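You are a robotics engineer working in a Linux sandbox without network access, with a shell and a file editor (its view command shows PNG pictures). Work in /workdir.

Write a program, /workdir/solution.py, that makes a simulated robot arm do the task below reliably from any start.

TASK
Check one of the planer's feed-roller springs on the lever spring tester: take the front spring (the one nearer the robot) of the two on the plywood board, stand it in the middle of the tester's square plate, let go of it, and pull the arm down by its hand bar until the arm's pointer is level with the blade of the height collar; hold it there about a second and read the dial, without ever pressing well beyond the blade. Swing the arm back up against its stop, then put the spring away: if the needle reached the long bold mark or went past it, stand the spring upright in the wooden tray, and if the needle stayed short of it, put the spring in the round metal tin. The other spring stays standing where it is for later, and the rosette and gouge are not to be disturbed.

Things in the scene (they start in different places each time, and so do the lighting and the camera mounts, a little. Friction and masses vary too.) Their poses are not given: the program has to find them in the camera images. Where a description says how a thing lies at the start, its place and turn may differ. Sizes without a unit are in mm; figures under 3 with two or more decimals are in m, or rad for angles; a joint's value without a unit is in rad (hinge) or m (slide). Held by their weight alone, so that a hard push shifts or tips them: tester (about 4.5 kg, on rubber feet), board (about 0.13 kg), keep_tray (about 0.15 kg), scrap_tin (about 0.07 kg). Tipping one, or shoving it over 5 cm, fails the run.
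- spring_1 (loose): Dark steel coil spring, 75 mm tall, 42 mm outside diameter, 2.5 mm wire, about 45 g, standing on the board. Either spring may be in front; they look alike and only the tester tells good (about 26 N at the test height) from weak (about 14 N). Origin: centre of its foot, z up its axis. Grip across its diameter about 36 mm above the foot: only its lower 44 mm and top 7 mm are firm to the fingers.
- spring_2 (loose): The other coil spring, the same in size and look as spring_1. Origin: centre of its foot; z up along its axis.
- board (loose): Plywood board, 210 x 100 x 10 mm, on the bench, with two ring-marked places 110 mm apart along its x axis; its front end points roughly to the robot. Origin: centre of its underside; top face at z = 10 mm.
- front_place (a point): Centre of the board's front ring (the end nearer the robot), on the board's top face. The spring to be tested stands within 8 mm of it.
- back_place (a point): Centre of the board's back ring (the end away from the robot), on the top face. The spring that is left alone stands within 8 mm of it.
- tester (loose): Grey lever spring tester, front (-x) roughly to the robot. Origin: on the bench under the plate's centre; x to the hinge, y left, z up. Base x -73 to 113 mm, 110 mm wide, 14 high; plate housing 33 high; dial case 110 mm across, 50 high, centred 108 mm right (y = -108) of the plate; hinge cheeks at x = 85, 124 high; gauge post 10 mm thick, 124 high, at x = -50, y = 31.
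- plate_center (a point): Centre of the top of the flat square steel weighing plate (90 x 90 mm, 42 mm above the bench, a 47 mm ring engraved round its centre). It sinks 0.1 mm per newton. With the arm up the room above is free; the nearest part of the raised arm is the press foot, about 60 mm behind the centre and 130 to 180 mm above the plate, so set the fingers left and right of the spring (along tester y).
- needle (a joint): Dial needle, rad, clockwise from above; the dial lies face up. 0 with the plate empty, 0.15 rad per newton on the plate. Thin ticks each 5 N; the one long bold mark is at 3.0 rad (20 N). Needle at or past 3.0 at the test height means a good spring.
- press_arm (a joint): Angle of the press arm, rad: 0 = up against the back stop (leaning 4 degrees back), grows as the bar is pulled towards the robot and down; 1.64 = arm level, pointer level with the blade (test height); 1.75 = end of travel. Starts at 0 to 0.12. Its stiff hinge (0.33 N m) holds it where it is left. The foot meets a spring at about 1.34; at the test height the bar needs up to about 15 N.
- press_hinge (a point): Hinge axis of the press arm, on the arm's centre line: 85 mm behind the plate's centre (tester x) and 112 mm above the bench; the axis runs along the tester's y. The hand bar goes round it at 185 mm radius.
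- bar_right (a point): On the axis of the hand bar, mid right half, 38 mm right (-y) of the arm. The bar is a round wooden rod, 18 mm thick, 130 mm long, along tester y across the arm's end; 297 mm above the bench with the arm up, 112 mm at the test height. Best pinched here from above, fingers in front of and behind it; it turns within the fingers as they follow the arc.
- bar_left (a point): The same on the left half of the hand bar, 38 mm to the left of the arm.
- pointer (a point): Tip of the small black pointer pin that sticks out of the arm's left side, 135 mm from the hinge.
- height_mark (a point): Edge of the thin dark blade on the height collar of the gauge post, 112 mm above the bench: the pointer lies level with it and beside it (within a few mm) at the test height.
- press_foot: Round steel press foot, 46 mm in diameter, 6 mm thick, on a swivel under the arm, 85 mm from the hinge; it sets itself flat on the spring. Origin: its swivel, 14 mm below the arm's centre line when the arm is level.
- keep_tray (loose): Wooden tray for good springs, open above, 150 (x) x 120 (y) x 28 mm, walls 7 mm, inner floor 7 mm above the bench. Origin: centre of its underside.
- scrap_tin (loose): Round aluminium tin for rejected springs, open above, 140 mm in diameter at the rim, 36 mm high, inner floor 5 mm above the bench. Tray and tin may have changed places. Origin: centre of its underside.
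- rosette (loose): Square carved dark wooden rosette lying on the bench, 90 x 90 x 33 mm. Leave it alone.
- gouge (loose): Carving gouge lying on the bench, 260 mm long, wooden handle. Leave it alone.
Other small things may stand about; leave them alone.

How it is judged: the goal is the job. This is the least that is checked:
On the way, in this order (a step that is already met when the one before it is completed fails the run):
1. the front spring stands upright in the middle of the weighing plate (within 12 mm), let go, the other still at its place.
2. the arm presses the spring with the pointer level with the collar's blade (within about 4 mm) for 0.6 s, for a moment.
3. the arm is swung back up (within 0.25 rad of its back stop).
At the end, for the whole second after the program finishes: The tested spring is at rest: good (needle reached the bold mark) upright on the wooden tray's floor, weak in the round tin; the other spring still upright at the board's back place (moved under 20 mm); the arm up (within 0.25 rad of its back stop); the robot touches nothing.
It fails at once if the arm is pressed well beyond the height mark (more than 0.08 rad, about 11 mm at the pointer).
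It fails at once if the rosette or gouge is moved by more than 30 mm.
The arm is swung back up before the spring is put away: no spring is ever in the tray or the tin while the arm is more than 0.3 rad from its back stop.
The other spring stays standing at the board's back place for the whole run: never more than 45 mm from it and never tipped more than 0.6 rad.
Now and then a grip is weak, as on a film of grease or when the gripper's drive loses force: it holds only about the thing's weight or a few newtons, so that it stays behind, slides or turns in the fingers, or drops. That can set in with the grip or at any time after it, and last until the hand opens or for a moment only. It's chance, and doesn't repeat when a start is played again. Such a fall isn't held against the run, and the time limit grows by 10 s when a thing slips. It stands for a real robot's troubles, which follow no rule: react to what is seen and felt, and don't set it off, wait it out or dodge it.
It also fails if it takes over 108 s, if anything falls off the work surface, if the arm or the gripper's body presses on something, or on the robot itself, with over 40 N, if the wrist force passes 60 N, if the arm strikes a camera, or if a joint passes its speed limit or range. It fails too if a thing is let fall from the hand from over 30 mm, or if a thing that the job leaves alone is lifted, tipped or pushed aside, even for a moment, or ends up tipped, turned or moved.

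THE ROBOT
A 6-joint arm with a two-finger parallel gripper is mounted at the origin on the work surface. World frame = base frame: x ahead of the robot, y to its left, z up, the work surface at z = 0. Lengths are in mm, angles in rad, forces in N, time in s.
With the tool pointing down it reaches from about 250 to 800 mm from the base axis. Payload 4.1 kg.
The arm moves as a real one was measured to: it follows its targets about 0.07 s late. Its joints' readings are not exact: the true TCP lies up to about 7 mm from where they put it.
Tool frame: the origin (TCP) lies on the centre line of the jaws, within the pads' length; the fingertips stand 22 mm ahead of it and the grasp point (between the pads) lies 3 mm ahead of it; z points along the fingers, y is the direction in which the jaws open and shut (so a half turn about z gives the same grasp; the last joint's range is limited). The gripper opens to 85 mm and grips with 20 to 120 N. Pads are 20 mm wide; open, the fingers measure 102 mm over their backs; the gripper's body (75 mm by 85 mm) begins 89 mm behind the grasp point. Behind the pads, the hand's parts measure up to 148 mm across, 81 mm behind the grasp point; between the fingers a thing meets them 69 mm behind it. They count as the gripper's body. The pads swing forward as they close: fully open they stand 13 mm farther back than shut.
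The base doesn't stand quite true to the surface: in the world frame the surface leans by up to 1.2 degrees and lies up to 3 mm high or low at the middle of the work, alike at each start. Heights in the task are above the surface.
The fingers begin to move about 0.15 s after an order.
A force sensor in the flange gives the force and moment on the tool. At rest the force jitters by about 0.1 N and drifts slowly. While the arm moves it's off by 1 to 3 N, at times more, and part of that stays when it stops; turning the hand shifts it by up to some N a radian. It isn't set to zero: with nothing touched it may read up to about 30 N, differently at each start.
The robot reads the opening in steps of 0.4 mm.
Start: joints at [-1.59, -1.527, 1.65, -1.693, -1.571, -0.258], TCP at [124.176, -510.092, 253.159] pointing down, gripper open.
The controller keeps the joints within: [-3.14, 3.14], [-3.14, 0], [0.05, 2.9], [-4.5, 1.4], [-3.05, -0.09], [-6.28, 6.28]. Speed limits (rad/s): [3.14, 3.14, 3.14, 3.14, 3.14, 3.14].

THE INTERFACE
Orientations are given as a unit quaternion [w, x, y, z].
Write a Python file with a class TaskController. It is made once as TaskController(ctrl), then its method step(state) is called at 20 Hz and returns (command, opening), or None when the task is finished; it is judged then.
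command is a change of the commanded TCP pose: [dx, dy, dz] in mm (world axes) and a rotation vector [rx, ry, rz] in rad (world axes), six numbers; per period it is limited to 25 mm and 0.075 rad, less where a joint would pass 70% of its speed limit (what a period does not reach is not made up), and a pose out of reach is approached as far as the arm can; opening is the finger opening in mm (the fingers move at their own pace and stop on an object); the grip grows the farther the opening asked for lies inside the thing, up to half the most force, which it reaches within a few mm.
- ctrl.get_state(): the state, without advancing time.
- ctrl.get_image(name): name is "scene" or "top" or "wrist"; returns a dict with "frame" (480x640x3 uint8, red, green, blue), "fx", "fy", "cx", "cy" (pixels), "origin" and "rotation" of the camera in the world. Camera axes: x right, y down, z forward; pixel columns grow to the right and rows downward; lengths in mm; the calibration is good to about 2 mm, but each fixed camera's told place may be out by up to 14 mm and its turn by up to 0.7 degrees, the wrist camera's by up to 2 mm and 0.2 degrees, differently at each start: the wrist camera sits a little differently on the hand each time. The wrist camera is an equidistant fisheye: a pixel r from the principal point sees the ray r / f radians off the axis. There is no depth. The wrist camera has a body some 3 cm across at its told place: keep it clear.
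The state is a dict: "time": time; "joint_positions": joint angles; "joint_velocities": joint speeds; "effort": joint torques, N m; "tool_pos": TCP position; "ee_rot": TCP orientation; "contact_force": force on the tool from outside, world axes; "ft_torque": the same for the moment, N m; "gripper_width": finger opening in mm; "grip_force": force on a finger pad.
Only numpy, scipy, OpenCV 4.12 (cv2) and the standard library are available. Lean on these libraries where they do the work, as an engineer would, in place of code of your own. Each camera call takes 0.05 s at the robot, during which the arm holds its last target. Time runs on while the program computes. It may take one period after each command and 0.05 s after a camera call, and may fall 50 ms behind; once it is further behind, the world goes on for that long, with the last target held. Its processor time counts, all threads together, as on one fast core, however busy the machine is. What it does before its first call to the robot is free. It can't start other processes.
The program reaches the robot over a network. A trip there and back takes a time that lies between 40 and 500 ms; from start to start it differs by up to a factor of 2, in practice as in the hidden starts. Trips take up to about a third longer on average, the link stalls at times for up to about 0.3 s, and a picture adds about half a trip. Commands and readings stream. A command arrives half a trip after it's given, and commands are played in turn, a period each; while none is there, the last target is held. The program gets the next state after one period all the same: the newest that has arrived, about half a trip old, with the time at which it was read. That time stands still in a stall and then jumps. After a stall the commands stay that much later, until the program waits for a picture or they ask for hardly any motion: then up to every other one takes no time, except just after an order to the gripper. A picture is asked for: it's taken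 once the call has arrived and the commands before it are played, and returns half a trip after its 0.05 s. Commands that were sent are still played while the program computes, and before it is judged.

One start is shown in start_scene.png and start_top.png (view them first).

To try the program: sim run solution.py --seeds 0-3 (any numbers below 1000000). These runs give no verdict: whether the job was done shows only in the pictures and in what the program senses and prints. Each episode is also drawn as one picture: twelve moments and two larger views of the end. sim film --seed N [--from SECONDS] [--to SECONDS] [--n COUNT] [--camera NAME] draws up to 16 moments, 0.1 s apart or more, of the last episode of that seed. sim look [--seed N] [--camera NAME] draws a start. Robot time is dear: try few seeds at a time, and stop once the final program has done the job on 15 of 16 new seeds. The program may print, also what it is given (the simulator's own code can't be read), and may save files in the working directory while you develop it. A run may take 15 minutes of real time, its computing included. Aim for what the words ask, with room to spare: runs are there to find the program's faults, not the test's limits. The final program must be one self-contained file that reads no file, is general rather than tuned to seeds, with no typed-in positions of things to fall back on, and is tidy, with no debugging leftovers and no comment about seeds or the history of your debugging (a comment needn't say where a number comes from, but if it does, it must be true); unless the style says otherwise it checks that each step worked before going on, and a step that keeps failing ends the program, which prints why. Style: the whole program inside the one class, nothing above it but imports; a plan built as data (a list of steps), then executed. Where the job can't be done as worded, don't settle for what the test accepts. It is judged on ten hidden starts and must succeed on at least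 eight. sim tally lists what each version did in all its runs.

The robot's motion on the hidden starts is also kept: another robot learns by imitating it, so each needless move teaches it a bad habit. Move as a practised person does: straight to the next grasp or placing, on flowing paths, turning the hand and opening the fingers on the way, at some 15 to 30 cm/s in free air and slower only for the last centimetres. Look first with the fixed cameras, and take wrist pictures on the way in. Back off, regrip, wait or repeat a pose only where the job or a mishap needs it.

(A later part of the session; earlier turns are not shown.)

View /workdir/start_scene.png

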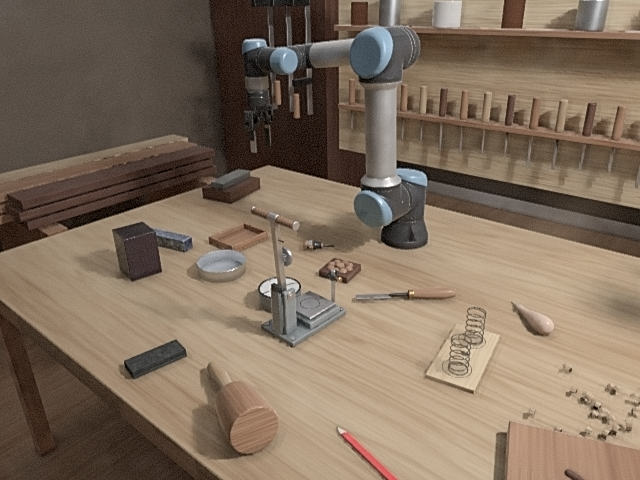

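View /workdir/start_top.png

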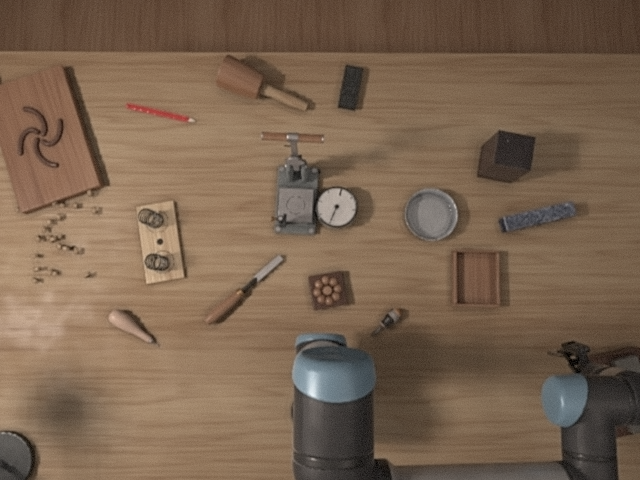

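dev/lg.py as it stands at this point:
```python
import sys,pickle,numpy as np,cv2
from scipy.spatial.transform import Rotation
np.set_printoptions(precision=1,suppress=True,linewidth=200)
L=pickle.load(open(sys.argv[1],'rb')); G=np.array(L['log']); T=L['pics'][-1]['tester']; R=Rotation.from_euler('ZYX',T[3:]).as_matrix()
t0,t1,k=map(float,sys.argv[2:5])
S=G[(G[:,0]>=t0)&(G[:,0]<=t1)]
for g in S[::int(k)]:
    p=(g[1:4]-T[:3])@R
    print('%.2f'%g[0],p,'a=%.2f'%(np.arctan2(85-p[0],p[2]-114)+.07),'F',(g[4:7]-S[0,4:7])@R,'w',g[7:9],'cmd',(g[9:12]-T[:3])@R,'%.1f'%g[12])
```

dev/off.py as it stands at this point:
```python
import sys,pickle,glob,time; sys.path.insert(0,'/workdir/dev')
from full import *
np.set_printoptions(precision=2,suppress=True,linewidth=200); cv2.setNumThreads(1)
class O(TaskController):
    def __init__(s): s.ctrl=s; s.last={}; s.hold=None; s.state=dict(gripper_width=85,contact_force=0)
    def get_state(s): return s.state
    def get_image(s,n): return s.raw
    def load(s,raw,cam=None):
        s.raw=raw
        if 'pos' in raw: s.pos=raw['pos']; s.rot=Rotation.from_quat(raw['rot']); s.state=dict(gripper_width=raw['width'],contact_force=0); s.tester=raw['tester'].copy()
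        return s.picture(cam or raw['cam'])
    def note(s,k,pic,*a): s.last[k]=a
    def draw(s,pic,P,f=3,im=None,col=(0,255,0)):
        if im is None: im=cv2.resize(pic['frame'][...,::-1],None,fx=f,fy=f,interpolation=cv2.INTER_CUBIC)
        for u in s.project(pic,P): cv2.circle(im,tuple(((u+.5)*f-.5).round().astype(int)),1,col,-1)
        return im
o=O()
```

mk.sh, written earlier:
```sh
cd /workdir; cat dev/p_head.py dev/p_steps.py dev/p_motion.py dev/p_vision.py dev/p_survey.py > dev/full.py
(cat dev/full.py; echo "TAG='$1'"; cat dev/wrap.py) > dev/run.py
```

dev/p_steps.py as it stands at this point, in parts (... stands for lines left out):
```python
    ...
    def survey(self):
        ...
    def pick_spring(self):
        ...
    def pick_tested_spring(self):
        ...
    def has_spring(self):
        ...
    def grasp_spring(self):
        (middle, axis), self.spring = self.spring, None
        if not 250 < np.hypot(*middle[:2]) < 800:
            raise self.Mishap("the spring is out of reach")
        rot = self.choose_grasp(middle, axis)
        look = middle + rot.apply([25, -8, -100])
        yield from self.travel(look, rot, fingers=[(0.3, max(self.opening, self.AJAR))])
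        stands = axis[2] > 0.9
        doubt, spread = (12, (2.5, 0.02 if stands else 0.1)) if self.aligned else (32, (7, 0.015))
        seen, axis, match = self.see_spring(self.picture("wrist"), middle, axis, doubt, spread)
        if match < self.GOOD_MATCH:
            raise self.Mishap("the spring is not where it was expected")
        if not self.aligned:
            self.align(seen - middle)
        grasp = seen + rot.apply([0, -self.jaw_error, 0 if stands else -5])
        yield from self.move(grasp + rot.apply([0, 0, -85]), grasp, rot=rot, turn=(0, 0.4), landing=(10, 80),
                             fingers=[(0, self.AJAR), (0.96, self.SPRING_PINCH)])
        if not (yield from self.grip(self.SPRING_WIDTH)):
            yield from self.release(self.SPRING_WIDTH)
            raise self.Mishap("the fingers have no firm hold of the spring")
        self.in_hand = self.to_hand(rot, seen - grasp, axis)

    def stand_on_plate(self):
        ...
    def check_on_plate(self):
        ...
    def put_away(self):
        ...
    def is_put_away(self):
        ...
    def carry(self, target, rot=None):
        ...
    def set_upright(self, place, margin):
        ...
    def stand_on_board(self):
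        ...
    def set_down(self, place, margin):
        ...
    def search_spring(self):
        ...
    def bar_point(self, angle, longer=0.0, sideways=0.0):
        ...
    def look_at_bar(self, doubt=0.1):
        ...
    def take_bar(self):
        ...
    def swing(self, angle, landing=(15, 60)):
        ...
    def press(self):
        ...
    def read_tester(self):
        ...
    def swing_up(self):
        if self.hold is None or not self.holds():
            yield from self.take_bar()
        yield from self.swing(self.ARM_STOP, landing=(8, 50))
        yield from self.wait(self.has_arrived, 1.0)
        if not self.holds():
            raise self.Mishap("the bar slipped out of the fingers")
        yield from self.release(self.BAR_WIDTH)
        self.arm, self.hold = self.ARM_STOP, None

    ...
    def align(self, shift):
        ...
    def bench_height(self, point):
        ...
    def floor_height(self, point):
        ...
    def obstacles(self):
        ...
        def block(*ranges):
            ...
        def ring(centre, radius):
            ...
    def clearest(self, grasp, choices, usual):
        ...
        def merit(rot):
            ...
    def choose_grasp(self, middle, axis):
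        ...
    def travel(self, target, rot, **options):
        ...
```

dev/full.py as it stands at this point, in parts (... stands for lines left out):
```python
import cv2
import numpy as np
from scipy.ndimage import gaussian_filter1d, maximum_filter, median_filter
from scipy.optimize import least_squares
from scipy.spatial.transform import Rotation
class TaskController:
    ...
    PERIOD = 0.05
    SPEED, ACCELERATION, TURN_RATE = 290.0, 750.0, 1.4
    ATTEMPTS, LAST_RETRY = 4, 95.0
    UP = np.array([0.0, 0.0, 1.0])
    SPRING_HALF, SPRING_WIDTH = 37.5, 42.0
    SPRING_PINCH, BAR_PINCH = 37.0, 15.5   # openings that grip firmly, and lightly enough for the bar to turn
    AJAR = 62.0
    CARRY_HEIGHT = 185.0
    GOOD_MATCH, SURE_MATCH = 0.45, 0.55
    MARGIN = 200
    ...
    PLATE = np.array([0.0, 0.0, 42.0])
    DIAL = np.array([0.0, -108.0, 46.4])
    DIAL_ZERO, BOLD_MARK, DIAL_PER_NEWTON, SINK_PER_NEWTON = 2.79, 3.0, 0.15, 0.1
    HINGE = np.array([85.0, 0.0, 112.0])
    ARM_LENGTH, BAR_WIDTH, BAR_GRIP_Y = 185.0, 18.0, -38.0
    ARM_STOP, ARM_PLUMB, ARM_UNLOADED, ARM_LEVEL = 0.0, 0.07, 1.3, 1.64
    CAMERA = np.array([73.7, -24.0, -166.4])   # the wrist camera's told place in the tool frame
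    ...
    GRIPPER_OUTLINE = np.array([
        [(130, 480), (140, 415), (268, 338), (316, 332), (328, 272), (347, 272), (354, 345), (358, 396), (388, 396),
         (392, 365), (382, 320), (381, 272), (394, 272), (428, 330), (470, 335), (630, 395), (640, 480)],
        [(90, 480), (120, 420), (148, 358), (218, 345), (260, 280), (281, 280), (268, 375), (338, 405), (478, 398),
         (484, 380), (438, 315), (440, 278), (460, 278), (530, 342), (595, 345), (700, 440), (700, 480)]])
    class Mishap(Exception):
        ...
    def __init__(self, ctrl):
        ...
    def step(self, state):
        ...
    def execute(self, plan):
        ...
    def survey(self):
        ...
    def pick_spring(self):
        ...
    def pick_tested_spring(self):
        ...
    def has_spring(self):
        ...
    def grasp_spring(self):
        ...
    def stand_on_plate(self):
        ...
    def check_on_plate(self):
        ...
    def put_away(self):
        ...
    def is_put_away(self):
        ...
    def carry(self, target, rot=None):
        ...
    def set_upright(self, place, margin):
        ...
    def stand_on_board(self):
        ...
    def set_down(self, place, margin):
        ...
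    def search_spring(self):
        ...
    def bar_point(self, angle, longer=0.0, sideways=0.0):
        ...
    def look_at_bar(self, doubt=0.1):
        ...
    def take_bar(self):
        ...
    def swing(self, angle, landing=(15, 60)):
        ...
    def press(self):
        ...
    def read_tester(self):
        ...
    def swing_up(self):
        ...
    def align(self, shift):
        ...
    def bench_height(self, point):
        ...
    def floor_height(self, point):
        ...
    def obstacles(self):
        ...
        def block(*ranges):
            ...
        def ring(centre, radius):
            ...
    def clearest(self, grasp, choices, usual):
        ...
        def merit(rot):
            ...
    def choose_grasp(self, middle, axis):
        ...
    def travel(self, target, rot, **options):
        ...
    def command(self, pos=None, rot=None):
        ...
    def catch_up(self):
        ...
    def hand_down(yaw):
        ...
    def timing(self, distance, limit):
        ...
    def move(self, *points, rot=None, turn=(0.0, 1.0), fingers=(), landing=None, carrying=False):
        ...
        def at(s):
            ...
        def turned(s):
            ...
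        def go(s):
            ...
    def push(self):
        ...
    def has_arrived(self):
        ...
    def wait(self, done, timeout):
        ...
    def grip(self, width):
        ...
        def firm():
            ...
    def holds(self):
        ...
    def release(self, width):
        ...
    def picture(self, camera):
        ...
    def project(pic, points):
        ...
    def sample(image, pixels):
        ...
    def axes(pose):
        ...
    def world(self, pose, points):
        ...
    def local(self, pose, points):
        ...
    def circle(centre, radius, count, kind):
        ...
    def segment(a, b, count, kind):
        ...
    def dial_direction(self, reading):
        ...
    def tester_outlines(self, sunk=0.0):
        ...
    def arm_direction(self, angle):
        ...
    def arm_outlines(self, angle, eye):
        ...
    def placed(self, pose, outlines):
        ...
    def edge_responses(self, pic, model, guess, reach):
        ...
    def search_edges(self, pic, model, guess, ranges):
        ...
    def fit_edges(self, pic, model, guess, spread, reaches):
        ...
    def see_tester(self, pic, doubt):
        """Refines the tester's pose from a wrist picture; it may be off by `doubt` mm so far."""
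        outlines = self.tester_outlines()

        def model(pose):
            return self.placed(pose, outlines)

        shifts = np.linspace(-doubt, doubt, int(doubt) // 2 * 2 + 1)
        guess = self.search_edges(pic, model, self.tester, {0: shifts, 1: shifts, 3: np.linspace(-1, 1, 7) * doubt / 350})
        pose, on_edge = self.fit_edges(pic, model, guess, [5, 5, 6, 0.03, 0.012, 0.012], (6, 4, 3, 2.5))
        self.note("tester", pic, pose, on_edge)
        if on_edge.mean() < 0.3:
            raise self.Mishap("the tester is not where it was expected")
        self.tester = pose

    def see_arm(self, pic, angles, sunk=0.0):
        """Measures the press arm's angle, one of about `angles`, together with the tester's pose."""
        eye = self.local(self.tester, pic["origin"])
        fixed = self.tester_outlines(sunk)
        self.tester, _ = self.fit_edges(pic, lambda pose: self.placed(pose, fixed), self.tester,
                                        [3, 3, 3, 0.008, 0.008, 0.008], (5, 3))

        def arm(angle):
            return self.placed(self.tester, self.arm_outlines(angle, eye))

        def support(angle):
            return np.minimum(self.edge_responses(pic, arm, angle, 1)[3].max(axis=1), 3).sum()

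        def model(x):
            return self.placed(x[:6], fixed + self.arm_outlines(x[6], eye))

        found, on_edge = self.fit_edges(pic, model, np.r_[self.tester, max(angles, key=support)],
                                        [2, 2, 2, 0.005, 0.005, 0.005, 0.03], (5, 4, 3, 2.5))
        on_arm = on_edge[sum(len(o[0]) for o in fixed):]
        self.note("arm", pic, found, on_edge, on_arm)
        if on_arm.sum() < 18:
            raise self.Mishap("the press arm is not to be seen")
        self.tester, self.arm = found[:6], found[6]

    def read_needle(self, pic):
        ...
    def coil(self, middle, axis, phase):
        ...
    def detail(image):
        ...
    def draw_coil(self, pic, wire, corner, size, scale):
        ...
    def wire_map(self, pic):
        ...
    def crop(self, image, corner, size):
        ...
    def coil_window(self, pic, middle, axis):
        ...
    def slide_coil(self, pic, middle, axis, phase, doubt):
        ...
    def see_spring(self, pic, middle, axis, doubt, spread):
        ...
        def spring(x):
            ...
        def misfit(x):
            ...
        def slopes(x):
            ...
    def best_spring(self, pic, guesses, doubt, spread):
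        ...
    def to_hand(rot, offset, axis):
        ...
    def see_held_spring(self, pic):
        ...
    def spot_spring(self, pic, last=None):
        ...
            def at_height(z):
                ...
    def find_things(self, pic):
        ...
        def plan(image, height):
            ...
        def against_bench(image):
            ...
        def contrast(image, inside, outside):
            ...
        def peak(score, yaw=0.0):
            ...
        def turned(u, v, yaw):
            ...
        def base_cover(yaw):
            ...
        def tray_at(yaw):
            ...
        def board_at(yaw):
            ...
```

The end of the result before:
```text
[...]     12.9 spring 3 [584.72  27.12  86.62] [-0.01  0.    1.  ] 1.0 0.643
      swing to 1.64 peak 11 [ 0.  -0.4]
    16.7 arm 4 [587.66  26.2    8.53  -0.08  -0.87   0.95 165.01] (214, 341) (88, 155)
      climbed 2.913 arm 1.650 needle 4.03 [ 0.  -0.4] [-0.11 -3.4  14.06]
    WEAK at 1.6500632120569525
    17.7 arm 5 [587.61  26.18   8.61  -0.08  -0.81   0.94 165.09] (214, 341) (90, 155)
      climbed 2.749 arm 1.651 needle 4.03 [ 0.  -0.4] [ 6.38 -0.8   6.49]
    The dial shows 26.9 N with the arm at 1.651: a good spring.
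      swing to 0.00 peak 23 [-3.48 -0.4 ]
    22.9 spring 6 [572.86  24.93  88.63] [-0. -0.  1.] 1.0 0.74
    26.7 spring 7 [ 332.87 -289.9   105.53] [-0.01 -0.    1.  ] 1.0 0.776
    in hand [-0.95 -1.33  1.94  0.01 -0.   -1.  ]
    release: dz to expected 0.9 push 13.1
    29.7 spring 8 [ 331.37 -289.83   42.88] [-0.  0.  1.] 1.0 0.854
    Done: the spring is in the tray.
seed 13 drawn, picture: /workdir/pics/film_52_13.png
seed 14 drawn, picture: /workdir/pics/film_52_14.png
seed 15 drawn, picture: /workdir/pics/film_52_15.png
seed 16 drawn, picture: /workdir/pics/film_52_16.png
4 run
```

```bash
cd /workdir; python3 dev/lg.py data/r_i_58414.pkl 17 20.8 2 | cut -c1-90; python3 - <<'E'
import sys; sys.path.insert(0,'dev')
from off import *
for f in sorted(glob.glob('data/r_[ghi]_*')):
    L=pickle.load(open(f,'rb')); p=o.load(L['pics'][-3]); o.see_tester(p,20); B=[n[2][0] for n in L['notes'] if n[0]=='tester'][0]; sp=[n[2][0] for n in L['notes'] if n[:2]==('spring',len(L['pics'])-3)][0]
    print(f,'tester moved',(o.tester-B)[:2],np.degrees(o.tester-B)[3].round(1),'spring',o.local(o.tester,sp))
E
```

```text
17.03 [-100.9  -36.9  109.8] a=1.66 F [0. 0. 0.] w [16.  28.9] cmd [-101.8  -36.3  108.5] 
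17.14 [-100.9  -36.9  109.8] a=1.66 F [ 0.1  0.2 -0.1] w [16.  28.9] cmd [-101.8  -36.3  1
17.23 [-100.9  -36.9  109.8] a=1.66 F [ 0.4 -0.1 -0. ] w [16.  28.9] cmd [-101.8  -36.3  1
17.34 [-100.9  -36.9  109.8] a=1.66 F [ 0.3  0.2 -0.2] w [16.  28.9] cmd [-101.8  -36.3  1
17.85 [-100.8  -36.5  109.4] a=1.67 F [ 6.1  2.6 -7.4] w [17.9  2.9] cmd [-101.6  -36.3  1
17.96 [-100.8  -36.5  109.4] a=1.67 F [ 6.2  2.4 -7.1] w [17.9  2.9] cmd [-100.6  -36.2  1
18.05 [-100.9  -36.5  110.8] a=1.66 F [  8.4   2.4 -11.2] w [17.9  4.3] cmd [-98.1 -36.1 1
18.16 [-100.4  -36.5  118.1] a=1.62 F [ 16.2   0.8 -14.8] w [17.9  8. ] cmd [-94.1 -36.  1
18.26 [-99.  -36.4 131.5] a=1.55 F [ 21.5   0.1 -21. ] w [17.9 10.1] cmd [-88.5 -35.9 179.
18.35 [-97.  -36.4 146. ] a=1.47 F [ 19.2   0.7 -23.4] w [17.9  9.4] cmd [-81.7 -35.8 194.
18.46 [-93.2 -36.  163.2] a=1.37 F [ 16.1   2.6 -25.9] w [17.9  8.4] cmd [-73.8 -35.7 209.
18.56 [-88.  -35.9 178.6] a=1.28 F [ 16.2   1.4 -26.8] w [17.9  7.8] cmd [-64.7 -35.6 223.
18.65 [-82.1 -35.9 192.3] a=1.20 F [ 15.7   0.8 -28.1] w [17.9  7.4] cmd [-54.5 -35.5 235.
18.76 [-73.8 -35.7 207.8] a=1.11 F [ 11.2   1.5 -30.4] w [17.9  6.7] cmd [-43.4 -35.4 247.
18.86 [-65.3 -35.6 221.7] a=1.02 F [ -4.2   2.7 -16.1] w [17.9  1.3] cmd [-31.6 -35.4 258.
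18.96 [-55.4 -35.5 234.7] a=0.93 F [ -2.9   1.7 -16.6] w [17.9  1.2] cmd [-19.  -35.3 268.
19.05 [-45.2 -35.4 245.7] a=0.85 F [ -3.2   3.8 -17.3] w [17.9  1.1] cmd [ -5.7 -35.2 277.
19.16 [-32.5 -35.3 257.8] a=0.76 F [ -3.3   3.  -16.3] w [17.9  1.1] cmd [  8.3 -35.1 284.
19.26 [-20.  -35.2 268. ] a=0.67 F [ -2.6   2.  -16.3] w [17.9  1.1] cmd [ 22.9 -35.  290.
19.36 [ -6.7 -35.1 277. ] a=0.58 F [ -2.3   4.1 -15.2] w [17.9  1. ] cmd [ 37.9 -35.  295.
19.45 [  5.7 -35.  283.6] a=0.51 F [ -1.7   3.6 -15.3] w [17.9  1. ] cmd [ 53.3 -34.9 298.
19.56 [ 20.6 -34.9 289.8] a=0.42 F [ -0.8   3.7 -16.1] w [17.9  1. ] cmd [ 68.8 -34.9 300.
19.65 [ 34.3 -34.8 294.2] a=0.34 F [ -3.4   4.2 -15.4] w [17.9  1. ] cmd [ 81.8 -34.8 301.
19.74 [ 48.3 -34.7 297.5] a=0.27 F [ -2.3   4.1 -14.8] w [17.9  1. ] cmd [ 88.8 -34.8 300.
19.86 [ 66.3 -34.7 300.1] a=0.17 F [ -2.4   4.6 -15.4] w [17.9  0.9] cmd [ 93.3 -34.8 300.
19.96 [ 79.7 -34.6 300.8] a=0.10 F [ -1.2   4.3 -14. ] w [17.9  0.9] cmd [ 94.8 -34.8 300.
20.05 [ 87.2 -34.6 300.7] a=0.06 F [ -9.4   3.7 -12.1] w [17.9  5. ] cmd [ 94.8 -34.8 300.
20.16 [ 91.6 -35.1 300.8] a=0.03 F [-13.2   1.1  -8.9] w [17.9  6.7] cmd [ 94.8 -34.8 300.
20.26 [ 93.6 -35.1 300.8] a=0.02 F [-13.3   1.4  -8.5] w [17.9  6.8] cmd [ 94.8 -34.8 300.
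20.35 [ 93.8 -35.1 300.9] a=0.02 F [-14.    1.3  -8.6] w [17.9  6.9] cmd [ 94.8 -34.8 300.
20.46 [ 93.8 -35.1 300.9] a=0.02 F [-13.8   0.9  -9.2] w [17.9  6.8] cmd [ 94.8 -34.8 300.
20.56 [ 93.8 -35.1 300.9] a=0.02 F [-13.8   1.   -8.8] w [17.9  6.8] cmd [ 94.8 -34.8 300.
20.66 [ 93.7 -34.8 300.2] a=0.02 F [ -6.3   6.2 -18.9] w [31.6  3.1] cmd [ 94.8 -34.8 304.
20.76 [ 94.8 -34.8 300.7] a=0.02 F [ -0.1   3.  -13.6] w [46.5  0. ] cmd [ 94.8 -34.8 316.
data/r_g_65140.pkl tester moved [ 9.9  -1.66] -0.7 spring [ 1.91 -0.54 77.23]
data/r_g_68784.pkl tester moved [11.65  1.49] -0.4 spring [-0.18 -0.03 78.45]
data/r_g_68852.pkl tester moved [11.65 -5.05] -1.2 spring [ 0.79  0.1  76.44]
data/r_g_83394.pkl tester moved [ 6.2 -1.4] -0.1 spring [ 0.27 -0.33 77.15]
data/r_g_87485.pkl tester moved [ 6.65 -1.64] -0.3 spring [ 0.1  -0.04 77.21]
data/r_h_58414.pkl tester moved [-0.91  0.18] -0.0 spring [-0.05  0.12 77.69]
data/r_h_65140.pkl tester moved [-4.43  1.51] 0.5 spring [ 1.85 -0.69 76.83]
data/r_h_83394.pkl tester moved [ 0.28 -0.43] 0.0 spring [ 0.22 -0.49 78.15]
data/r_h_87485.pkl tester moved [-0.61 -0.01] -0.1 spring [ 0.47  0.1  77.61]
data/r_i_58414.pkl tester moved [-11.09   0.56] 0.7 spring [-1.66 -0.34 80.5 ]
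data/r_i_65140.pkl tester moved [-0.84  0.63] 0.2 spring [ 2.2  -0.64 77.23]
data/r_i_83394.pkl tester moved [ 0.41 -0.38] 0.0 spring [ 0.06 -0.5  79.21]
data/r_i_87485.pkl tester moved [ 0.36 -0.25] -0.0 spring [ 0.15  0.03 77.67]
```

```bash
cd /workdir; python3 - <<'E'
s=open('dev/p_steps.py').read()
a='''        yield from self.swing(self.ARM_STOP, landing=(8, 50))'''
assert a in s
s=s.replace(a,'''        # Leaning a little towards the hinge keeps the tester on its feet, where a pull would drag it.
        thrust = self.push() @ self.axes(self.tester) @ self.arm_direction(self.hold["angle"])
        self.hold["give"][0] += np.clip((thrust - 5) / 12, -1, 0)
'''+a)
s=s.replace("(12, (2.5, 0.02","(22, (2.5, 0.02")
open('dev/p_steps.py','w').write(s)
E
sh dev/mk.sh j; grep -v "self.note(" dev/full.py > solution.py; cat solution.py; awk 'length>120' solution.py | wc -l
```

```text
import cv2
import numpy as np
from scipy.ndimage import gaussian_filter1d, maximum_filter, median_filter
from scipy.optimize import least_squares
from scipy.spatial.transform import Rotation


class TaskController:
    """Tests the front spring on the lever tester and puts it away by the dial's reading.

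    Lengths are in mm, angles in rad. A pose is (x, y, z, yaw, pitch, roll) in the world, and a
    spring is (middle, axis). The plan's steps are generators that yield one command per period.
    """

    PERIOD = 0.05
    SPEED, ACCELERATION, TURN_RATE = 290.0, 750.0, 1.4
    ATTEMPTS, LAST_RETRY = 4, 95.0
    UP = np.array([0.0, 0.0, 1.0])

    SPRING_HALF, SPRING_WIDTH = 37.5, 42.0
    SPRING_PINCH, BAR_PINCH = 37.0, 15.5   # openings that grip firmly, and lightly enough for the bar to turn
    AJAR = 62.0
    CARRY_HEIGHT = 185.0
    GOOD_MATCH, SURE_MATCH = 0.45, 0.55
    MARGIN = 200

    # In the tester's frame. The dial's zero is a direction about z; readings run clockwise from it.
    PLATE = np.array([0.0, 0.0, 42.0])
    DIAL = np.array([0.0, -108.0, 46.4])
    DIAL_ZERO, BOLD_MARK, DIAL_PER_NEWTON, SINK_PER_NEWTON = 2.79, 3.0, 0.15, 0.1
    HINGE = np.array([85.0, 0.0, 112.0])
    ARM_LENGTH, BAR_WIDTH, BAR_GRIP_Y = 185.0, 18.0, -38.0
    ARM_STOP, ARM_PLUMB, ARM_UNLOADED, ARM_LEVEL = 0.0, 0.07, 1.3, 1.64

    CAMERA = np.array([73.7, -24.0, -166.4])   # the wrist camera's told place in the tool frame
    # The gripper's outline in the wrist picture at openings of 16 and 85 mm, in pixels.
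    GRIPPER_OUTLINE = np.array([
        [(130, 480), (140, 415), (268, 338), (316, 332), (328, 272), (347, 272), (354, 345), (358, 396), (388, 396),
         (392, 365), (382, 320), (381, 272), (394, 272), (428, 330), (470, 335), (630, 395), (640, 480)],
        [(90, 480), (120, 420), (148, 358), (218, 345), (260, 280), (281, 280), (268, 375), (338, 405), (478, 398),
         (484, 380), (438, 315), (440, 278), (460, 278), (530, 342), (595, 345), (700, 440), (700, 480)]])

    class Mishap(Exception):
        """A step's check did not pass."""

    def __init__(self, ctrl):
        cv2.setNumThreads(1)
        self.ctrl = ctrl
        self.state = ctrl.get_state()
        self.pos = np.array(self.state["tool_pos"], float)
        self.rot = Rotation.from_quat(self.state["ee_rot"], scalar_first=True)
        self.opening = 85.0
        self.paused = False
        self.resting_force = np.array(self.state["contact_force"], float)
        self.things = {}            # poses seen from above
        self.tester = None          # the tester's pose, refined by wrist pictures
        self.bench = None           # a pose whose xy plane is the bench's top
        self.aligned = False        # whether a wrist picture has corrected the view from above
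        self.spring = None          # where the loose spring is; None when it has to be looked for
        self.in_hand = None         # the held spring in the tool frame
        self.jaw_error = 0.0        # where the wrist camera sees the middle of the jaws, along tool y
        self.arm = self.ARM_PLUMB   # the press arm's angle
        self.hold = None            # how the hand holds the bar, while it does
        self.good = None

        # Each step: what it does, how, and the step to go back to after a mishap.
        plan = [
            ("look over the bench", self.survey, "look over the bench"),
            ("pick up the front spring", self.pick_spring, "pick up the front spring"),
            ("stand it on the plate", self.stand_on_plate, "pick up the front spring"),
            ("check it on the way to the bar", self.check_on_plate, "pick up the front spring"),
            ("press to the blade and read the dial", self.press, "press to the blade and read the dial"),
            ("swing the arm up", self.swing_up, "swing the arm up"),
            ("pick up the tested spring", self.pick_tested_spring, "pick up the tested spring"),
            ("put it away", self.put_away, "pick up the tested spring"),
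        ]
        self.commands = self.execute(plan)

    def step(self, state):
        self.state = state
        return next(self.commands, None)

    def execute(self, plan):
        names = [name for name, _, _ in plan]
        failures = dict.fromkeys(names, 0)
        index = 0
        while index < len(plan):
            name, action, again = plan[index]
            try:
                yield from action() or ()
                index += 1
            except self.Mishap as mishap:
                failures[name] += 1
                if failures[name] == self.ATTEMPTS or self.state["time"] > self.LAST_RETRY:
                    print(f"Giving up, could not {name}: {mishap}.")
                    return
                print(f"Mishap in '{name}': {mishap}.")
                index = names.index(again)
        print("Done: the spring is in the", "tray." if self.good else "tin.")

    # ------------------------------------------------------------------ steps with the spring

    def survey(self):
        self.things = self.find_things(self.picture("top"))
        self.tester = self.bench = self.things["tester"].copy()
        self.spring = self.things["front spring"][:3] + (10 + self.SPRING_HALF) * self.UP, self.UP

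    def pick_spring(self):
        """Takes the spring upright in the fingers, from wherever it is."""
        if self.has_spring():
            return
        if self.spring is None:
            yield from self.search_spring()
        if self.spring[1][2] < 0.9:
            yield from self.grasp_spring()
            yield from self.stand_on_board()
        yield from self.grasp_spring()

    def pick_tested_spring(self):
        if self.spring is None and not self.has_spring():
            yield from self.search_spring()
        if not self.is_put_away():
            yield from self.pick_spring()

    def has_spring(self):
        return self.opening == self.SPRING_PINCH and self.holds()

    def grasp_spring(self):
        (middle, axis), self.spring = self.spring, None
        if not 250 < np.hypot(*middle[:2]) < 800:
            raise self.Mishap("the spring is out of reach")
        rot = self.choose_grasp(middle, axis)
        look = middle + rot.apply([25, -8, -100])
        yield from self.travel(look, rot, fingers=[(0.3, max(self.opening, self.AJAR))])
        stands = axis[2] > 0.9
        doubt, spread = (22, (2.5, 0.02 if stands else 0.1)) if self.aligned else (32, (7, 0.015))
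        seen, axis, match = self.see_spring(self.picture("wrist"), middle, axis, doubt, spread)
        if match < self.GOOD_MATCH:
            raise self.Mishap("the spring is not where it was expected")
        if not self.aligned:
            self.align(seen - middle)
        grasp = seen + rot.apply([0, -self.jaw_error, 0 if stands else -5])
        yield from self.move(grasp + rot.apply([0, 0, -85]), grasp, rot=rot, turn=(0, 0.4), landing=(10, 80),
                             fingers=[(0, self.AJAR), (0.96, self.SPRING_PINCH)])
        if not (yield from self.grip(self.SPRING_WIDTH)):
            yield from self.release(self.SPRING_WIDTH)
            raise self.Mishap("the fingers have no firm hold of the spring")
        self.in_hand = self.to_hand(rot, seen - grasp, axis)

    def stand_on_plate(self):
        yield from self.carry(self.world(self.tester, [-20, 25, self.CARRY_HEIGHT]))
        pic = self.picture("wrist")
        self.see_tester(pic, 18)
        self.bench = self.tester
        self.align(self.world(self.tester, self.DIAL) - self.world(self.things["tester"], self.DIAL))
        self.see_held_spring(pic)
        yield from self.set_upright(self.world(self.tester, self.PLATE), 2)

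    def check_on_plate(self):
        (middle, axis), self.spring = self.spring, None
        pic = yield from self.look_at_bar()
        seen, axis, match = self.see_spring(pic, middle, axis, 14, (1.5, 0.015))
        if match < 0.7 * self.GOOD_MATCH:
            raise self.Mishap("the spring does not stand on the plate")
        self.spring = np.r_[seen[:2], middle[2]], axis
        off_centre = np.linalg.norm(self.local(self.tester, seen)[:2])
        if off_centre > 8:
            raise self.Mishap(f"the spring stands {off_centre:.0f} mm off the plate's middle")

    def put_away(self):
        if self.is_put_away():
            return
        home, depth = (self.things["tray"], 7) if self.good else (self.things["tin"], 5)
        floor = np.r_[home[:2], self.bench_height(home) + depth]
        yield from self.carry(floor + 100 * self.UP)
        self.see_held_spring(self.picture("wrist"))
        if self.good:
            yield from self.set_upright(floor, 3.5)
        else:
            yield from self.set_down(floor, 3.5)
        yield from self.move(self.pos + 100 * self.UP)
        middle, axis, match = self.see_spring(self.picture("wrist"), *self.spring, 10, (4, 0.02))
        self.spring = middle, axis
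        if match < self.GOOD_MATCH:
            yield from self.search_spring()
        if not self.is_put_away():
            raise self.Mishap("the spring is not in its place")

    def is_put_away(self):
        if self.spring is None:
            return False
        middle, axis = self.spring
        if self.good:
            return axis[2] > 0.97 and np.all(abs(self.local(self.things["tray"], middle)[:2]) < (58, 43))
        return np.linalg.norm(middle[:2] - self.things["tin"][:2]) < 55

    def carry(self, target, rot=None):
        """Takes the held spring to the target, by default turning the camera to the robot's side."""
        if rot is None:
            x, y, _ = self.rot.apply([1, 0, 0])
            rot = Rotation.from_euler("z", self.tester[3] + np.pi - np.arctan2(y, x)) * self.rot
        yield from self.travel(target, rot, carrying=True)

    def set_upright(self, place, margin):
        if self.rot.apply(self.in_hand[1])[2] < 0.97:
            yield from self.stand_on_board()
            raise self.Mishap("the spring turned in the fingers")
        yield from self.set_down(place, margin)

    def stand_on_board(self):
        """Stands a spring that is held askew on the board's front place, tilting the hand to suit."""
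        board = self.things["board"]
        place = np.r_[self.world(board, [-60, 0, 0])[:2], self.bench_height(board) + 10]
        upright = Rotation.align_vectors(self.UP, self.rot.apply(self.in_hand[1]))[0] * self.rot
        turns = [Rotation.from_euler("z", a) * upright for a in np.arange(24) * np.pi / 12]
        usual = self.hand_down(board[3] + np.pi)
        rot = self.clearest(place + self.SPRING_HALF * self.UP, turns, usual)
        yield from self.carry(place + 150 * self.UP, rot)
        self.see_held_spring(self.picture("wrist"))
        yield from self.set_down(place, 5)
        yield from self.move(self.pos + self.rot.apply([0, 0, -75]))

    def set_down(self, place, margin):
        """Lowers the held spring to `margin` above the place, feels for the touch and lets go."""
        middle, axis = self.rot.apply(self.in_hand)
        lowest = self.SPRING_HALF * axis[2] + 0.5 * self.SPRING_WIDTH * np.hypot(*axis[:2])
        stands = axis[2] > 0.9
        foot = middle - np.r_[self.SPRING_HALF * axis[:2] * stands, lowest]
        target = place - foot + margin * self.UP
        above = np.r_[target[:2], max(target[2], self.pos[2] - 20)]
        yield from self.move(above, target, landing=(8, 55), carrying=True)
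        # The readings come late, so the target never runs far ahead of them: that limits the force.
        for _ in range(50):
            height = self.state["tool_pos"][2]
            if height < target[2] + 4 and self.push()[2] > 3:
                yield self.command(np.r_[self.pos[:2], height])
                break
            if height < target[2] - margin - 3:
                break
            lead = min(height, target[2]) - self.pos[2]
            yield self.command(self.pos - np.clip(1.6 - lead, 0, 0.4) * self.UP)
        yield from self.release(self.SPRING_WIDTH)
        self.spring = (place + self.SPRING_HALF * self.UP, self.UP) if stands else (place + lowest * self.UP, axis)

    def search_spring(self):
        """Looks for a spring that got away: first from about here, then over the rest of the work."""
        here = self.local(self.tester, self.pos)
        others = [(x, y, 260) for x, y in ((-40, 130), (-40, -130), (-40, 330), (-40, -350), (-170, 0))]
        stations = [(min(here[0], 0) - 25, here[1], 240), *sorted(others, key=lambda p: np.linalg.norm(p - here))]
        for station in self.world(self.tester, stations):
            yield from self.travel(station, self.hand_down(self.tester[3] + np.pi), fingers=[(0, 85)])
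            self.spring = self.spot_spring(self.picture("wrist"))
            # A spring that rolls is followed until it is seen twice in the same place.
            for _ in range(6):
                if self.spring is None:
                    break
                before, self.spring = self.spring, self.spot_spring(self.picture("wrist"), self.spring)
                if self.spring is not None and np.linalg.norm(self.spring[0] - before[0]) < 3:
                    return
        self.spring = None
        raise self.Mishap("the spring is nowhere to be seen")

    # ------------------------------------------------------------------ steps with the press arm

    def bar_point(self, angle, longer=0.0, sideways=0.0):
        return self.HINGE + (self.ARM_LENGTH + longer) * self.arm_direction(angle) + [0, self.BAR_GRIP_Y + sideways, 0]

    def look_at_bar(self, doubt=0.1):
        """Brings the open fingers above the hand bar and measures the arm's angle from there."""
        above = self.world(self.tester, self.bar_point(self.arm) + 45 * self.UP)
        rot = self.hand_down(self.tester[3] - np.pi / 2)
        if self.pos[2] < above[2] - 100:
            via = self.world(self.tester, [(0, 0, 170), (-40, -20, 345)])
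            yield from self.move(*via, above, rot=rot, turn=(0.17, 1))
        else:
            yield from self.move(above, rot=rot)
        pic = self.picture("wrist")
        self.see_arm(pic, np.arange(max(self.arm - doubt, -0.02), min(self.arm + doubt, 1.77), 0.008))
        return pic

    def take_bar(self):
        """Pinches the bar; a grip that has failed is first eased and given up."""
        if self.hold is not None:
            if self.holds() and self.hold["angle"] > self.ARM_UNLOADED:
                yield from self.swing(self.ARM_UNLOADED)
            self.arm = self.hold["angle"]
            yield from self.release(self.BAR_WIDTH)
            self.hold = None
            yield from self.look_at_bar(0.7)
        rot = self.hand_down(self.tester[3] - np.pi / 2)
        frame = self.tester + np.r_[rot.apply([0, -self.jaw_error, -2]), 0, 0, 0]
        self.hold = {"frame": frame, "angle": self.arm, "give": np.zeros(2), "climbed": 0.0}
        grasp = self.world(frame, self.bar_point(self.arm))
        yield from self.move(grasp + 32 * self.UP, grasp, rot=rot, turn=(0, 0.6), landing=(8, 80),
< truncated lines 295-768 >
... 0.008], (5, 3))

        def arm(angle):
            return self.placed(self.tester, self.arm_outlines(angle, eye))

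        def support(angle):
            return np.minimum(self.edge_responses(pic, arm, angle, 1)[3].max(axis=1), 3).sum()

        def model(x):
            return self.placed(x[:6], fixed + self.arm_outlines(x[6], eye))

        found, on_edge = self.fit_edges(pic, model, np.r_[self.tester, max(angles, key=support)],
                                        [2, 2, 2, 0.005, 0.005, 0.005, 0.03], (5, 4, 3, 2.5))
        on_arm = on_edge[sum(len(o[0]) for o in fixed):]
        if on_arm.sum() < 18:
            raise self.Mishap("the press arm is not to be seen")
        self.tester, self.arm = found[:6], found[6]

    def read_needle(self, pic):
        """The needle's angle from the dial's zero."""
        readings = np.arange(-0.4, 2 * np.pi - 0.4, 0.01)
        rays = self.dial_direction(readings)[:, None] * np.arange(10, 29)[:, None] + self.DIAL + [0, 0, 2.5]
        light = self.sample(pic["light"], self.project(pic, self.world(self.tester, rays)))
        darkness = np.median(np.minimum(np.roll(light, 25, 0), np.roll(light, -25, 0)) - light, axis=1) / np.median(light)
        darkness = gaussian_filter1d(darkness, 3, mode="wrap")
        if darkness.max() < 0.1:
            raise self.Mishap("the needle is not to be seen")
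        return readings[darkness.argmax()]

    # ------------------------------------------------------------------ finding a spring

    def coil(self, middle, axis, phase):
        """The wire's centre line: a closed turn, five open turns, a closed turn."""
        turns = np.linspace(-3.5, 3.5, 169)
        across = np.cross(axis, [0.6, 0.64, 0.48])
        across /= np.linalg.norm(across)
        angle = (phase + 2 * np.pi * turns)[:, None]
        height = np.interp(turns, [-3.5, -2.5, 2.5, 3.5], [-36.2, -35.3, 35.3, 36.2])[:, None]
        return middle + height * axis + 19.75 * (np.cos(angle) * across + np.sin(angle) * np.cross(axis, across))

    @staticmethod
    def detail(image):
        return cv2.GaussianBlur(image, (0, 0), 0.9) - cv2.GaussianBlur(image, (0, 0), 4)

    def draw_coil(self, pic, wire, corner, size, scale):
        canvas = np.zeros((3 * size[1], 3 * size[0]), np.uint8)
        line = np.round(((self.project(pic, wire) - corner) * 3 + 1) * 16).astype(np.int32)
        cv2.polylines(canvas, [line], False, 255, max(1, round(3 * 2.5 * scale)), cv2.LINE_8, 4)
        canvas = cv2.resize(canvas, tuple(size), interpolation=cv2.INTER_AREA)
        return self.detail(cv2.GaussianBlur(canvas.astype(np.float32), (0, 0), 0.8))

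    def wire_map(self, pic):
        """Fine dark detail in the picture and where it is not hidden, both with a margin all round."""
        if "wire" not in pic:
            dark = np.clip(-self.detail(np.log(pic["colour"][..., 0] + 40)), -0.2, 0.2)
            pic["wire"] = np.pad(dark * ~pic["hidden"], self.MARGIN), np.pad(~pic["hidden"], self.MARGIN)
        return pic["wire"]

    def crop(self, image, corner, size):
        x, y = np.maximum(corner + self.MARGIN, 0)
        return image[y:y + size[1], x:x + size[0]]

    def coil_window(self, pic, middle, axis):
        """Corner and size of the patch that the coil fills, and the pixels per mm there."""
        pixels = self.project(pic, self.coil(middle, axis, 0))
        corner = pixels.min(axis=0).astype(int) - 10
        return corner, pixels.max(axis=0).astype(int) + 10 - corner, pic["fx"] / np.linalg.norm(middle - pic["origin"])

    def slide_coil(self, pic, middle, axis, phase, doubt):
        """Slides a drawn coil sideways by up to `doubt` mm: (score, middle, phase) of the best match."""
        corner, size, scale = window = self.coil_window(pic, middle, axis)
        reach = int(doubt * scale) + 1
        area = self.crop(self.wire_map(pic)[0], corner - reach, size + 2 * reach)
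        if area.shape[::-1] != tuple(size + 2 * reach):
            return 0.0, middle, phase
        drawn = self.draw_coil(pic, self.coil(middle, axis, phase), *window)
        _, score, _, (x, y) = cv2.minMaxLoc(cv2.matchTemplate(area, drawn, cv2.TM_CCORR))
        score /= np.linalg.norm(drawn) * np.linalg.norm(area[y:y + size[1], x:x + size[0]]) + 1e-9
        slopes = self.project(pic, middle + np.eye(3)[:2]) - self.project(pic, middle)
        return score, middle + [*np.linalg.solve(slopes.T, [x - reach, y - reach]), 0], phase

    def see_spring(self, pic, middle, axis, doubt, spread):
        """Matches a drawn coil to the picture, within `doubt` mm sideways of `middle`.

        `spread` is how far height and lean may differ from the guess. Returns the spring's
        middle, its axis and the match's correlation.
        """
        phases = np.arange(8) * np.pi / 4
        if doubt > 8:
            _, middle, _ = max((self.slide_coil(pic, middle, axis, p, doubt) for p in phases[::2]), key=lambda m: m[0])
        sight = (middle - pic["origin"]) / (middle - pic["origin"])[2]
        score, middle, phase = max((self.slide_coil(pic, middle + k * spread[0] * sight, axis, p, 5)
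                                    for p in phases for k in (-1, 0, 1)), key=lambda m: m[0])
        if score <= 0:
            return middle, axis, 0.0
        window = self.coil_window(pic, middle, axis)
        dark, visible = (self.crop(image, *window[:2]) for image in self.wire_map(pic))
        seen = dark[visible] / (np.linalg.norm(dark[visible]) + 1e-9)
        leans = np.linalg.svd(axis[None])[2][1:]

        def spring(x):
            leaning = axis + x[4:] @ leans * 0.03
            return middle + x[:3] * [1, 1, 0] + 3 * x[2] * sight, leaning / np.linalg.norm(leaning), phase + 0.4 * x[3]

        def misfit(x):
            drawn = self.draw_coil(pic, self.coil(*spring(x)), *window)[visible]
            return np.r_[drawn / (np.linalg.norm(drawn) + 1e-9) - seen,
                         0.05 * x[2] * 3 / spread[0], 0.05 * x[4:] * 0.03 / spread[1]]

        def slopes(x):
            return np.column_stack([(misfit(x + d) - misfit(x - d)) / 0.6 for d in 0.3 * np.eye(6)])

        fit = least_squares(misfit, np.zeros(6), slopes, max_nfev=8, ftol=2e-3)
        middle, axis, phase = spring(fit.x)
        drawn = abs(self.draw_coil(pic, self.coil(middle, axis, phase), *window))
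        in_view = min(1.0, drawn[visible].sum() / (0.7 * drawn.sum() + 1e-9))
        return middle, axis * np.copysign(1, axis[2]), (1 - fit.cost) * in_view

    def best_spring(self, pic, guesses, doubt, spread):
        """Tries many guesses (middle, axis) quickly and the most promising ones with care."""
        tried = [(*self.slide_coil(pic, middle, axis, phase, doubt)[:2], axis)
                 for middle, axis in guesses for phase in np.arange(3) * 2 * np.pi / 3]
        tried.sort(key=lambda m: -m[0])
        return max((self.see_spring(pic, middle, axis, 5, spread) for _, middle, axis in tried[:5]), key=lambda m: m[2])

    @staticmethod
    def to_hand(rot, offset, axis):
        """A spring in the tool frame. Its ends look alike: the one nearer the wrist counts as the top."""
        offset, axis = rot.inv().apply([offset, axis])
        return offset, -np.copysign(1, axis[2]) * axis

    def see_held_spring(self, pic):
        """Measures how the spring sits in the fingers, where it may have slid or turned."""
        rot = Rotation.from_quat(self.state["ee_rot"], scalar_first=True)
        pos = pic["origin"] - rot.apply(self.CAMERA)
        middle, axis = rot.apply(self.in_hand)
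        found = self.see_spring(pic, pos + middle, axis, 5, (5, 0.15))
        if found[2] < 0.6:
            jaws = rot.apply([0, 1, 0])
            guesses = [(pos + middle - slid * self.UP, Rotation.from_rotvec(turn * jaws).apply(axis))
                       for slid in range(0, 45, 10) for turn in np.arange(-8, 9) * 0.18]
            found = max(found, self.best_spring(pic, guesses, 15, (5, 0.15)), key=lambda m: m[2])
        if found[2] > self.GOOD_MATCH:
            self.in_hand = self.to_hand(rot, found[0] - pos, found[1])
            self.jaw_error = np.clip(self.in_hand[0][1], -3, 3)

    def spot_spring(self, pic, last=None):
        """Finds the loose spring, standing or lying, anywhere in a wrist picture; None if it is not there."""
        if last is not None:
            middle, axis, match = self.see_spring(pic, *last, 5, (3, 0.05))
            if match > self.SURE_MATCH:
                return middle, axis
        wire = cv2.morphologyEx(np.log(pic["colour"][..., 0] + 40), cv2.MORPH_BLACKHAT, np.ones((7, 7)))
        density = cv2.GaussianBlur(np.clip(wire - 0.08, 0, 0.25) * ~pic["hidden"], (0, 0), 13)
        rows, columns = np.nonzero((density == maximum_filter(density, 41)) & (density > 0.01))
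        other = self.things["back spring"][:3] + (10 + self.SPRING_HALF) * self.UP
        solid = self.obstacles()
        stances = [(self.SPRING_HALF, self.UP)]
        stances += [(self.SPRING_WIDTH / 2, np.array([np.cos(a), np.sin(a), 0])) for a in np.arange(16) * np.pi / 16]
        best = None, None, self.SURE_MATCH
        for k in np.argsort(-density[rows, columns])[:14]:
            x, y = (columns[k] - pic["cx"]) / pic["fx"], (rows[k] - pic["cy"]) / pic["fy"]
            off_axis = np.hypot(x, y)
            ray = pic["axes"] @ np.r_[np.sinc(off_axis / np.pi) * np.array([x, y]), np.cos(off_axis)]

            def at_height(z):
                return pic["origin"] + ray * (z - pic["origin"][2]) / ray[2]

            too_far = -ray[2] * 560 < pic["origin"][2] - 30
            if too_far or np.linalg.norm(at_height(other[2]) - other) < 30:
                continue
            floor = self.floor_height(at_height(self.floor_height(at_height(50)) + 30))
            found = self.best_spring(pic, [(at_height(floor + h), axis) for h, axis in stances], 22, (6, 0.12))
            is_free = np.linalg.norm(solid - found[0], axis=1).min() > 14 and np.linalg.norm(found[0] - other) > 30
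            if found[2] > best[2] and is_free:
                best = found
            if best[2] > 0.7:
                break
        return None if best[0] is None else best[:2]

    # ------------------------------------------------------------------ the view from above

    def find_things(self, pic):
        """Poses of the tester, tin, tray and board, from maps of the bench at their heights."""
        cell = 3.0
        x, y = np.meshgrid(np.arange(100, 850, cell), np.arange(-650, 650, cell), indexing="ij")
        in_reach = (np.hypot(x, y) > 250) & (np.hypot(x, y) < 820)
        kx, ky = np.meshgrid(*[np.arange(-36, 37) * cell] * 2, indexing="ij")
        radius = np.hypot(kx, ky)

        def plan(image, height):
            return self.sample(image, self.project(pic, np.dstack([x, y, np.full_like(x, height)])))

        def against_bench(image):
            small = cv2.resize(image, None, fx=1 / 8, fy=1 / 8, interpolation=cv2.INTER_AREA)
            return image - cv2.resize(median_filter(small, 15), image.shape[::-1])

        def contrast(image, inside, outside):
            return cv2.filter2D(image, -1, (inside / inside.sum() - outside / outside.sum()).astype(np.float32))

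        def peak(score, yaw=0.0):
            best = np.unravel_index(np.where(in_reach, score, -np.inf).argmax(), score.shape)
            return score[best], np.array([x[best], y[best], 0, yaw, 0, 0])

        def turned(u, v, yaw):
            return u * np.cos(yaw) + v * np.sin(yaw), v * np.cos(yaw) - u * np.sin(yaw)

        red, green, blue = cv2.split(np.log(pic["colour"] + 8))
        light = (red + green + blue) / 3
        shade = against_bench(light)
        grey = np.clip(against_bench(blue - red) / 0.3, 0, 1)
        found = {}

        # The dial is a pale disc with a dark hub and a dark rim all round; the grey base lies beside it.
        face = plan(light, self.DIAL[2])
        sector = np.arctan2(ky, kx) // (np.pi / 4) % 8
        marks = [contrast(face, (sector == k) & (abs(radius - 40) < 6), (sector == k) & (abs(radius - 53) < 2.5))
                 for k in range(8)] + [contrast(face, abs(radius - 20) < 8, radius < 5)]
        greyness = plan(grey, 25)
        score, dial = peak(np.min(marks, axis=0) * cv2.blur(greyness, (23, 23)))
        near = np.hypot(x - dial[0], y - dial[1]) < 210

        def base_cover(yaw):
            u, v = turned(x[near] - dial[0], y[near] - dial[1], yaw)
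            return greyness[near][(abs(u - 20) < 93) & (abs(v + self.DIAL[1]) < 55)].mean()

        dial[3] = max(np.arange(-1, 1, 0.025), key=base_cover)
        tester = np.r_[self.world(dial, [0, -self.DIAL[1], 0]), dial[3:]]
        found["tester"] = score / 0.1, tester

        # The tin is the other grey disc, and not a dark one.
        score = contrast(greyness, radius < 66, abs(radius - 80) < 6)
        score += np.minimum(cv2.blur(plan(shade, 25), (31, 31)) + 0.35, 0) * 2
        score[(np.hypot(x - dial[0], y - dial[1]) < 100) | (np.hypot(x - tester[0], y - tester[1]) < 110)] = 0
        score, tin = peak(score)
        found["tin"] = score / 0.5, tin

        # The tray is a rectangle redder and darker than the bench.
        wood = plan(np.clip(against_bench(red - green) / 0.12, -1, 1) - 0.5 * np.clip(shade / 0.3, -1, 1), 28)

        def tray_at(yaw):
            u, v = turned(kx, ky, yaw)
            outside = np.maximum(abs(u) - 75, abs(v) - 60)
            return peak(contrast(wood, abs(outside + 12) < 12, abs(outside - 8) < 6), yaw)

        score, tray = max(map(tray_at, np.arange(-1.5, 1.6, 0.15)), key=lambda m: m[0])
        found["tray"] = score / 0.35, tray

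        # The board shows as two dark coils 110 mm apart with a dot between them.
        wire = cv2.morphologyEx(light, cv2.MORPH_BLACKHAT, cv2.getStructuringElement(cv2.MORPH_ELLIPSE, (11, 11)))
        coils = contrast(np.mean([plan(wire, z) for z in (15, 45, 80)], axis=0), abs(radius - 19) < 4, abs(radius - 42) < 4)
        loose = cv2.dilate(coils, np.ones((5, 5)))
        dot = np.clip(contrast(plan(light, 10), abs(radius - 15) < 3, radius < 5), 0, 0.5)

        def board_at(yaw):
            half = np.round(55 / cell * np.array([np.cos(yaw), np.sin(yaw)])).astype(int)
            front, back = np.roll(loose, half, (0, 1)), np.roll(loose, -half, (0, 1))
            return peak(np.minimum(front, back) + 0.1 * (front + back) + 0.3 * dot, yaw)

        score, board = max(map(board_at, np.arange(-1.2, 1.2, 0.06)), key=lambda m: m[0])
        found["board"] = score / 0.15, board
        for name, end in (("front spring", -55), ("back spring", 55)):
            place = self.world(board, [end, 0, 0])
            score, pose = peak(np.where(np.hypot(x - place[0], y - place[1]) < 14, coils, 0))
            found[name] = score / 0.08, pose
        for name, (score, _) in found.items():
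            if score < 1:
                raise self.Mishap(f"the {name} is not to be seen from above")
        return {name: pose for name, (_, pose) in found.items()}

9
```

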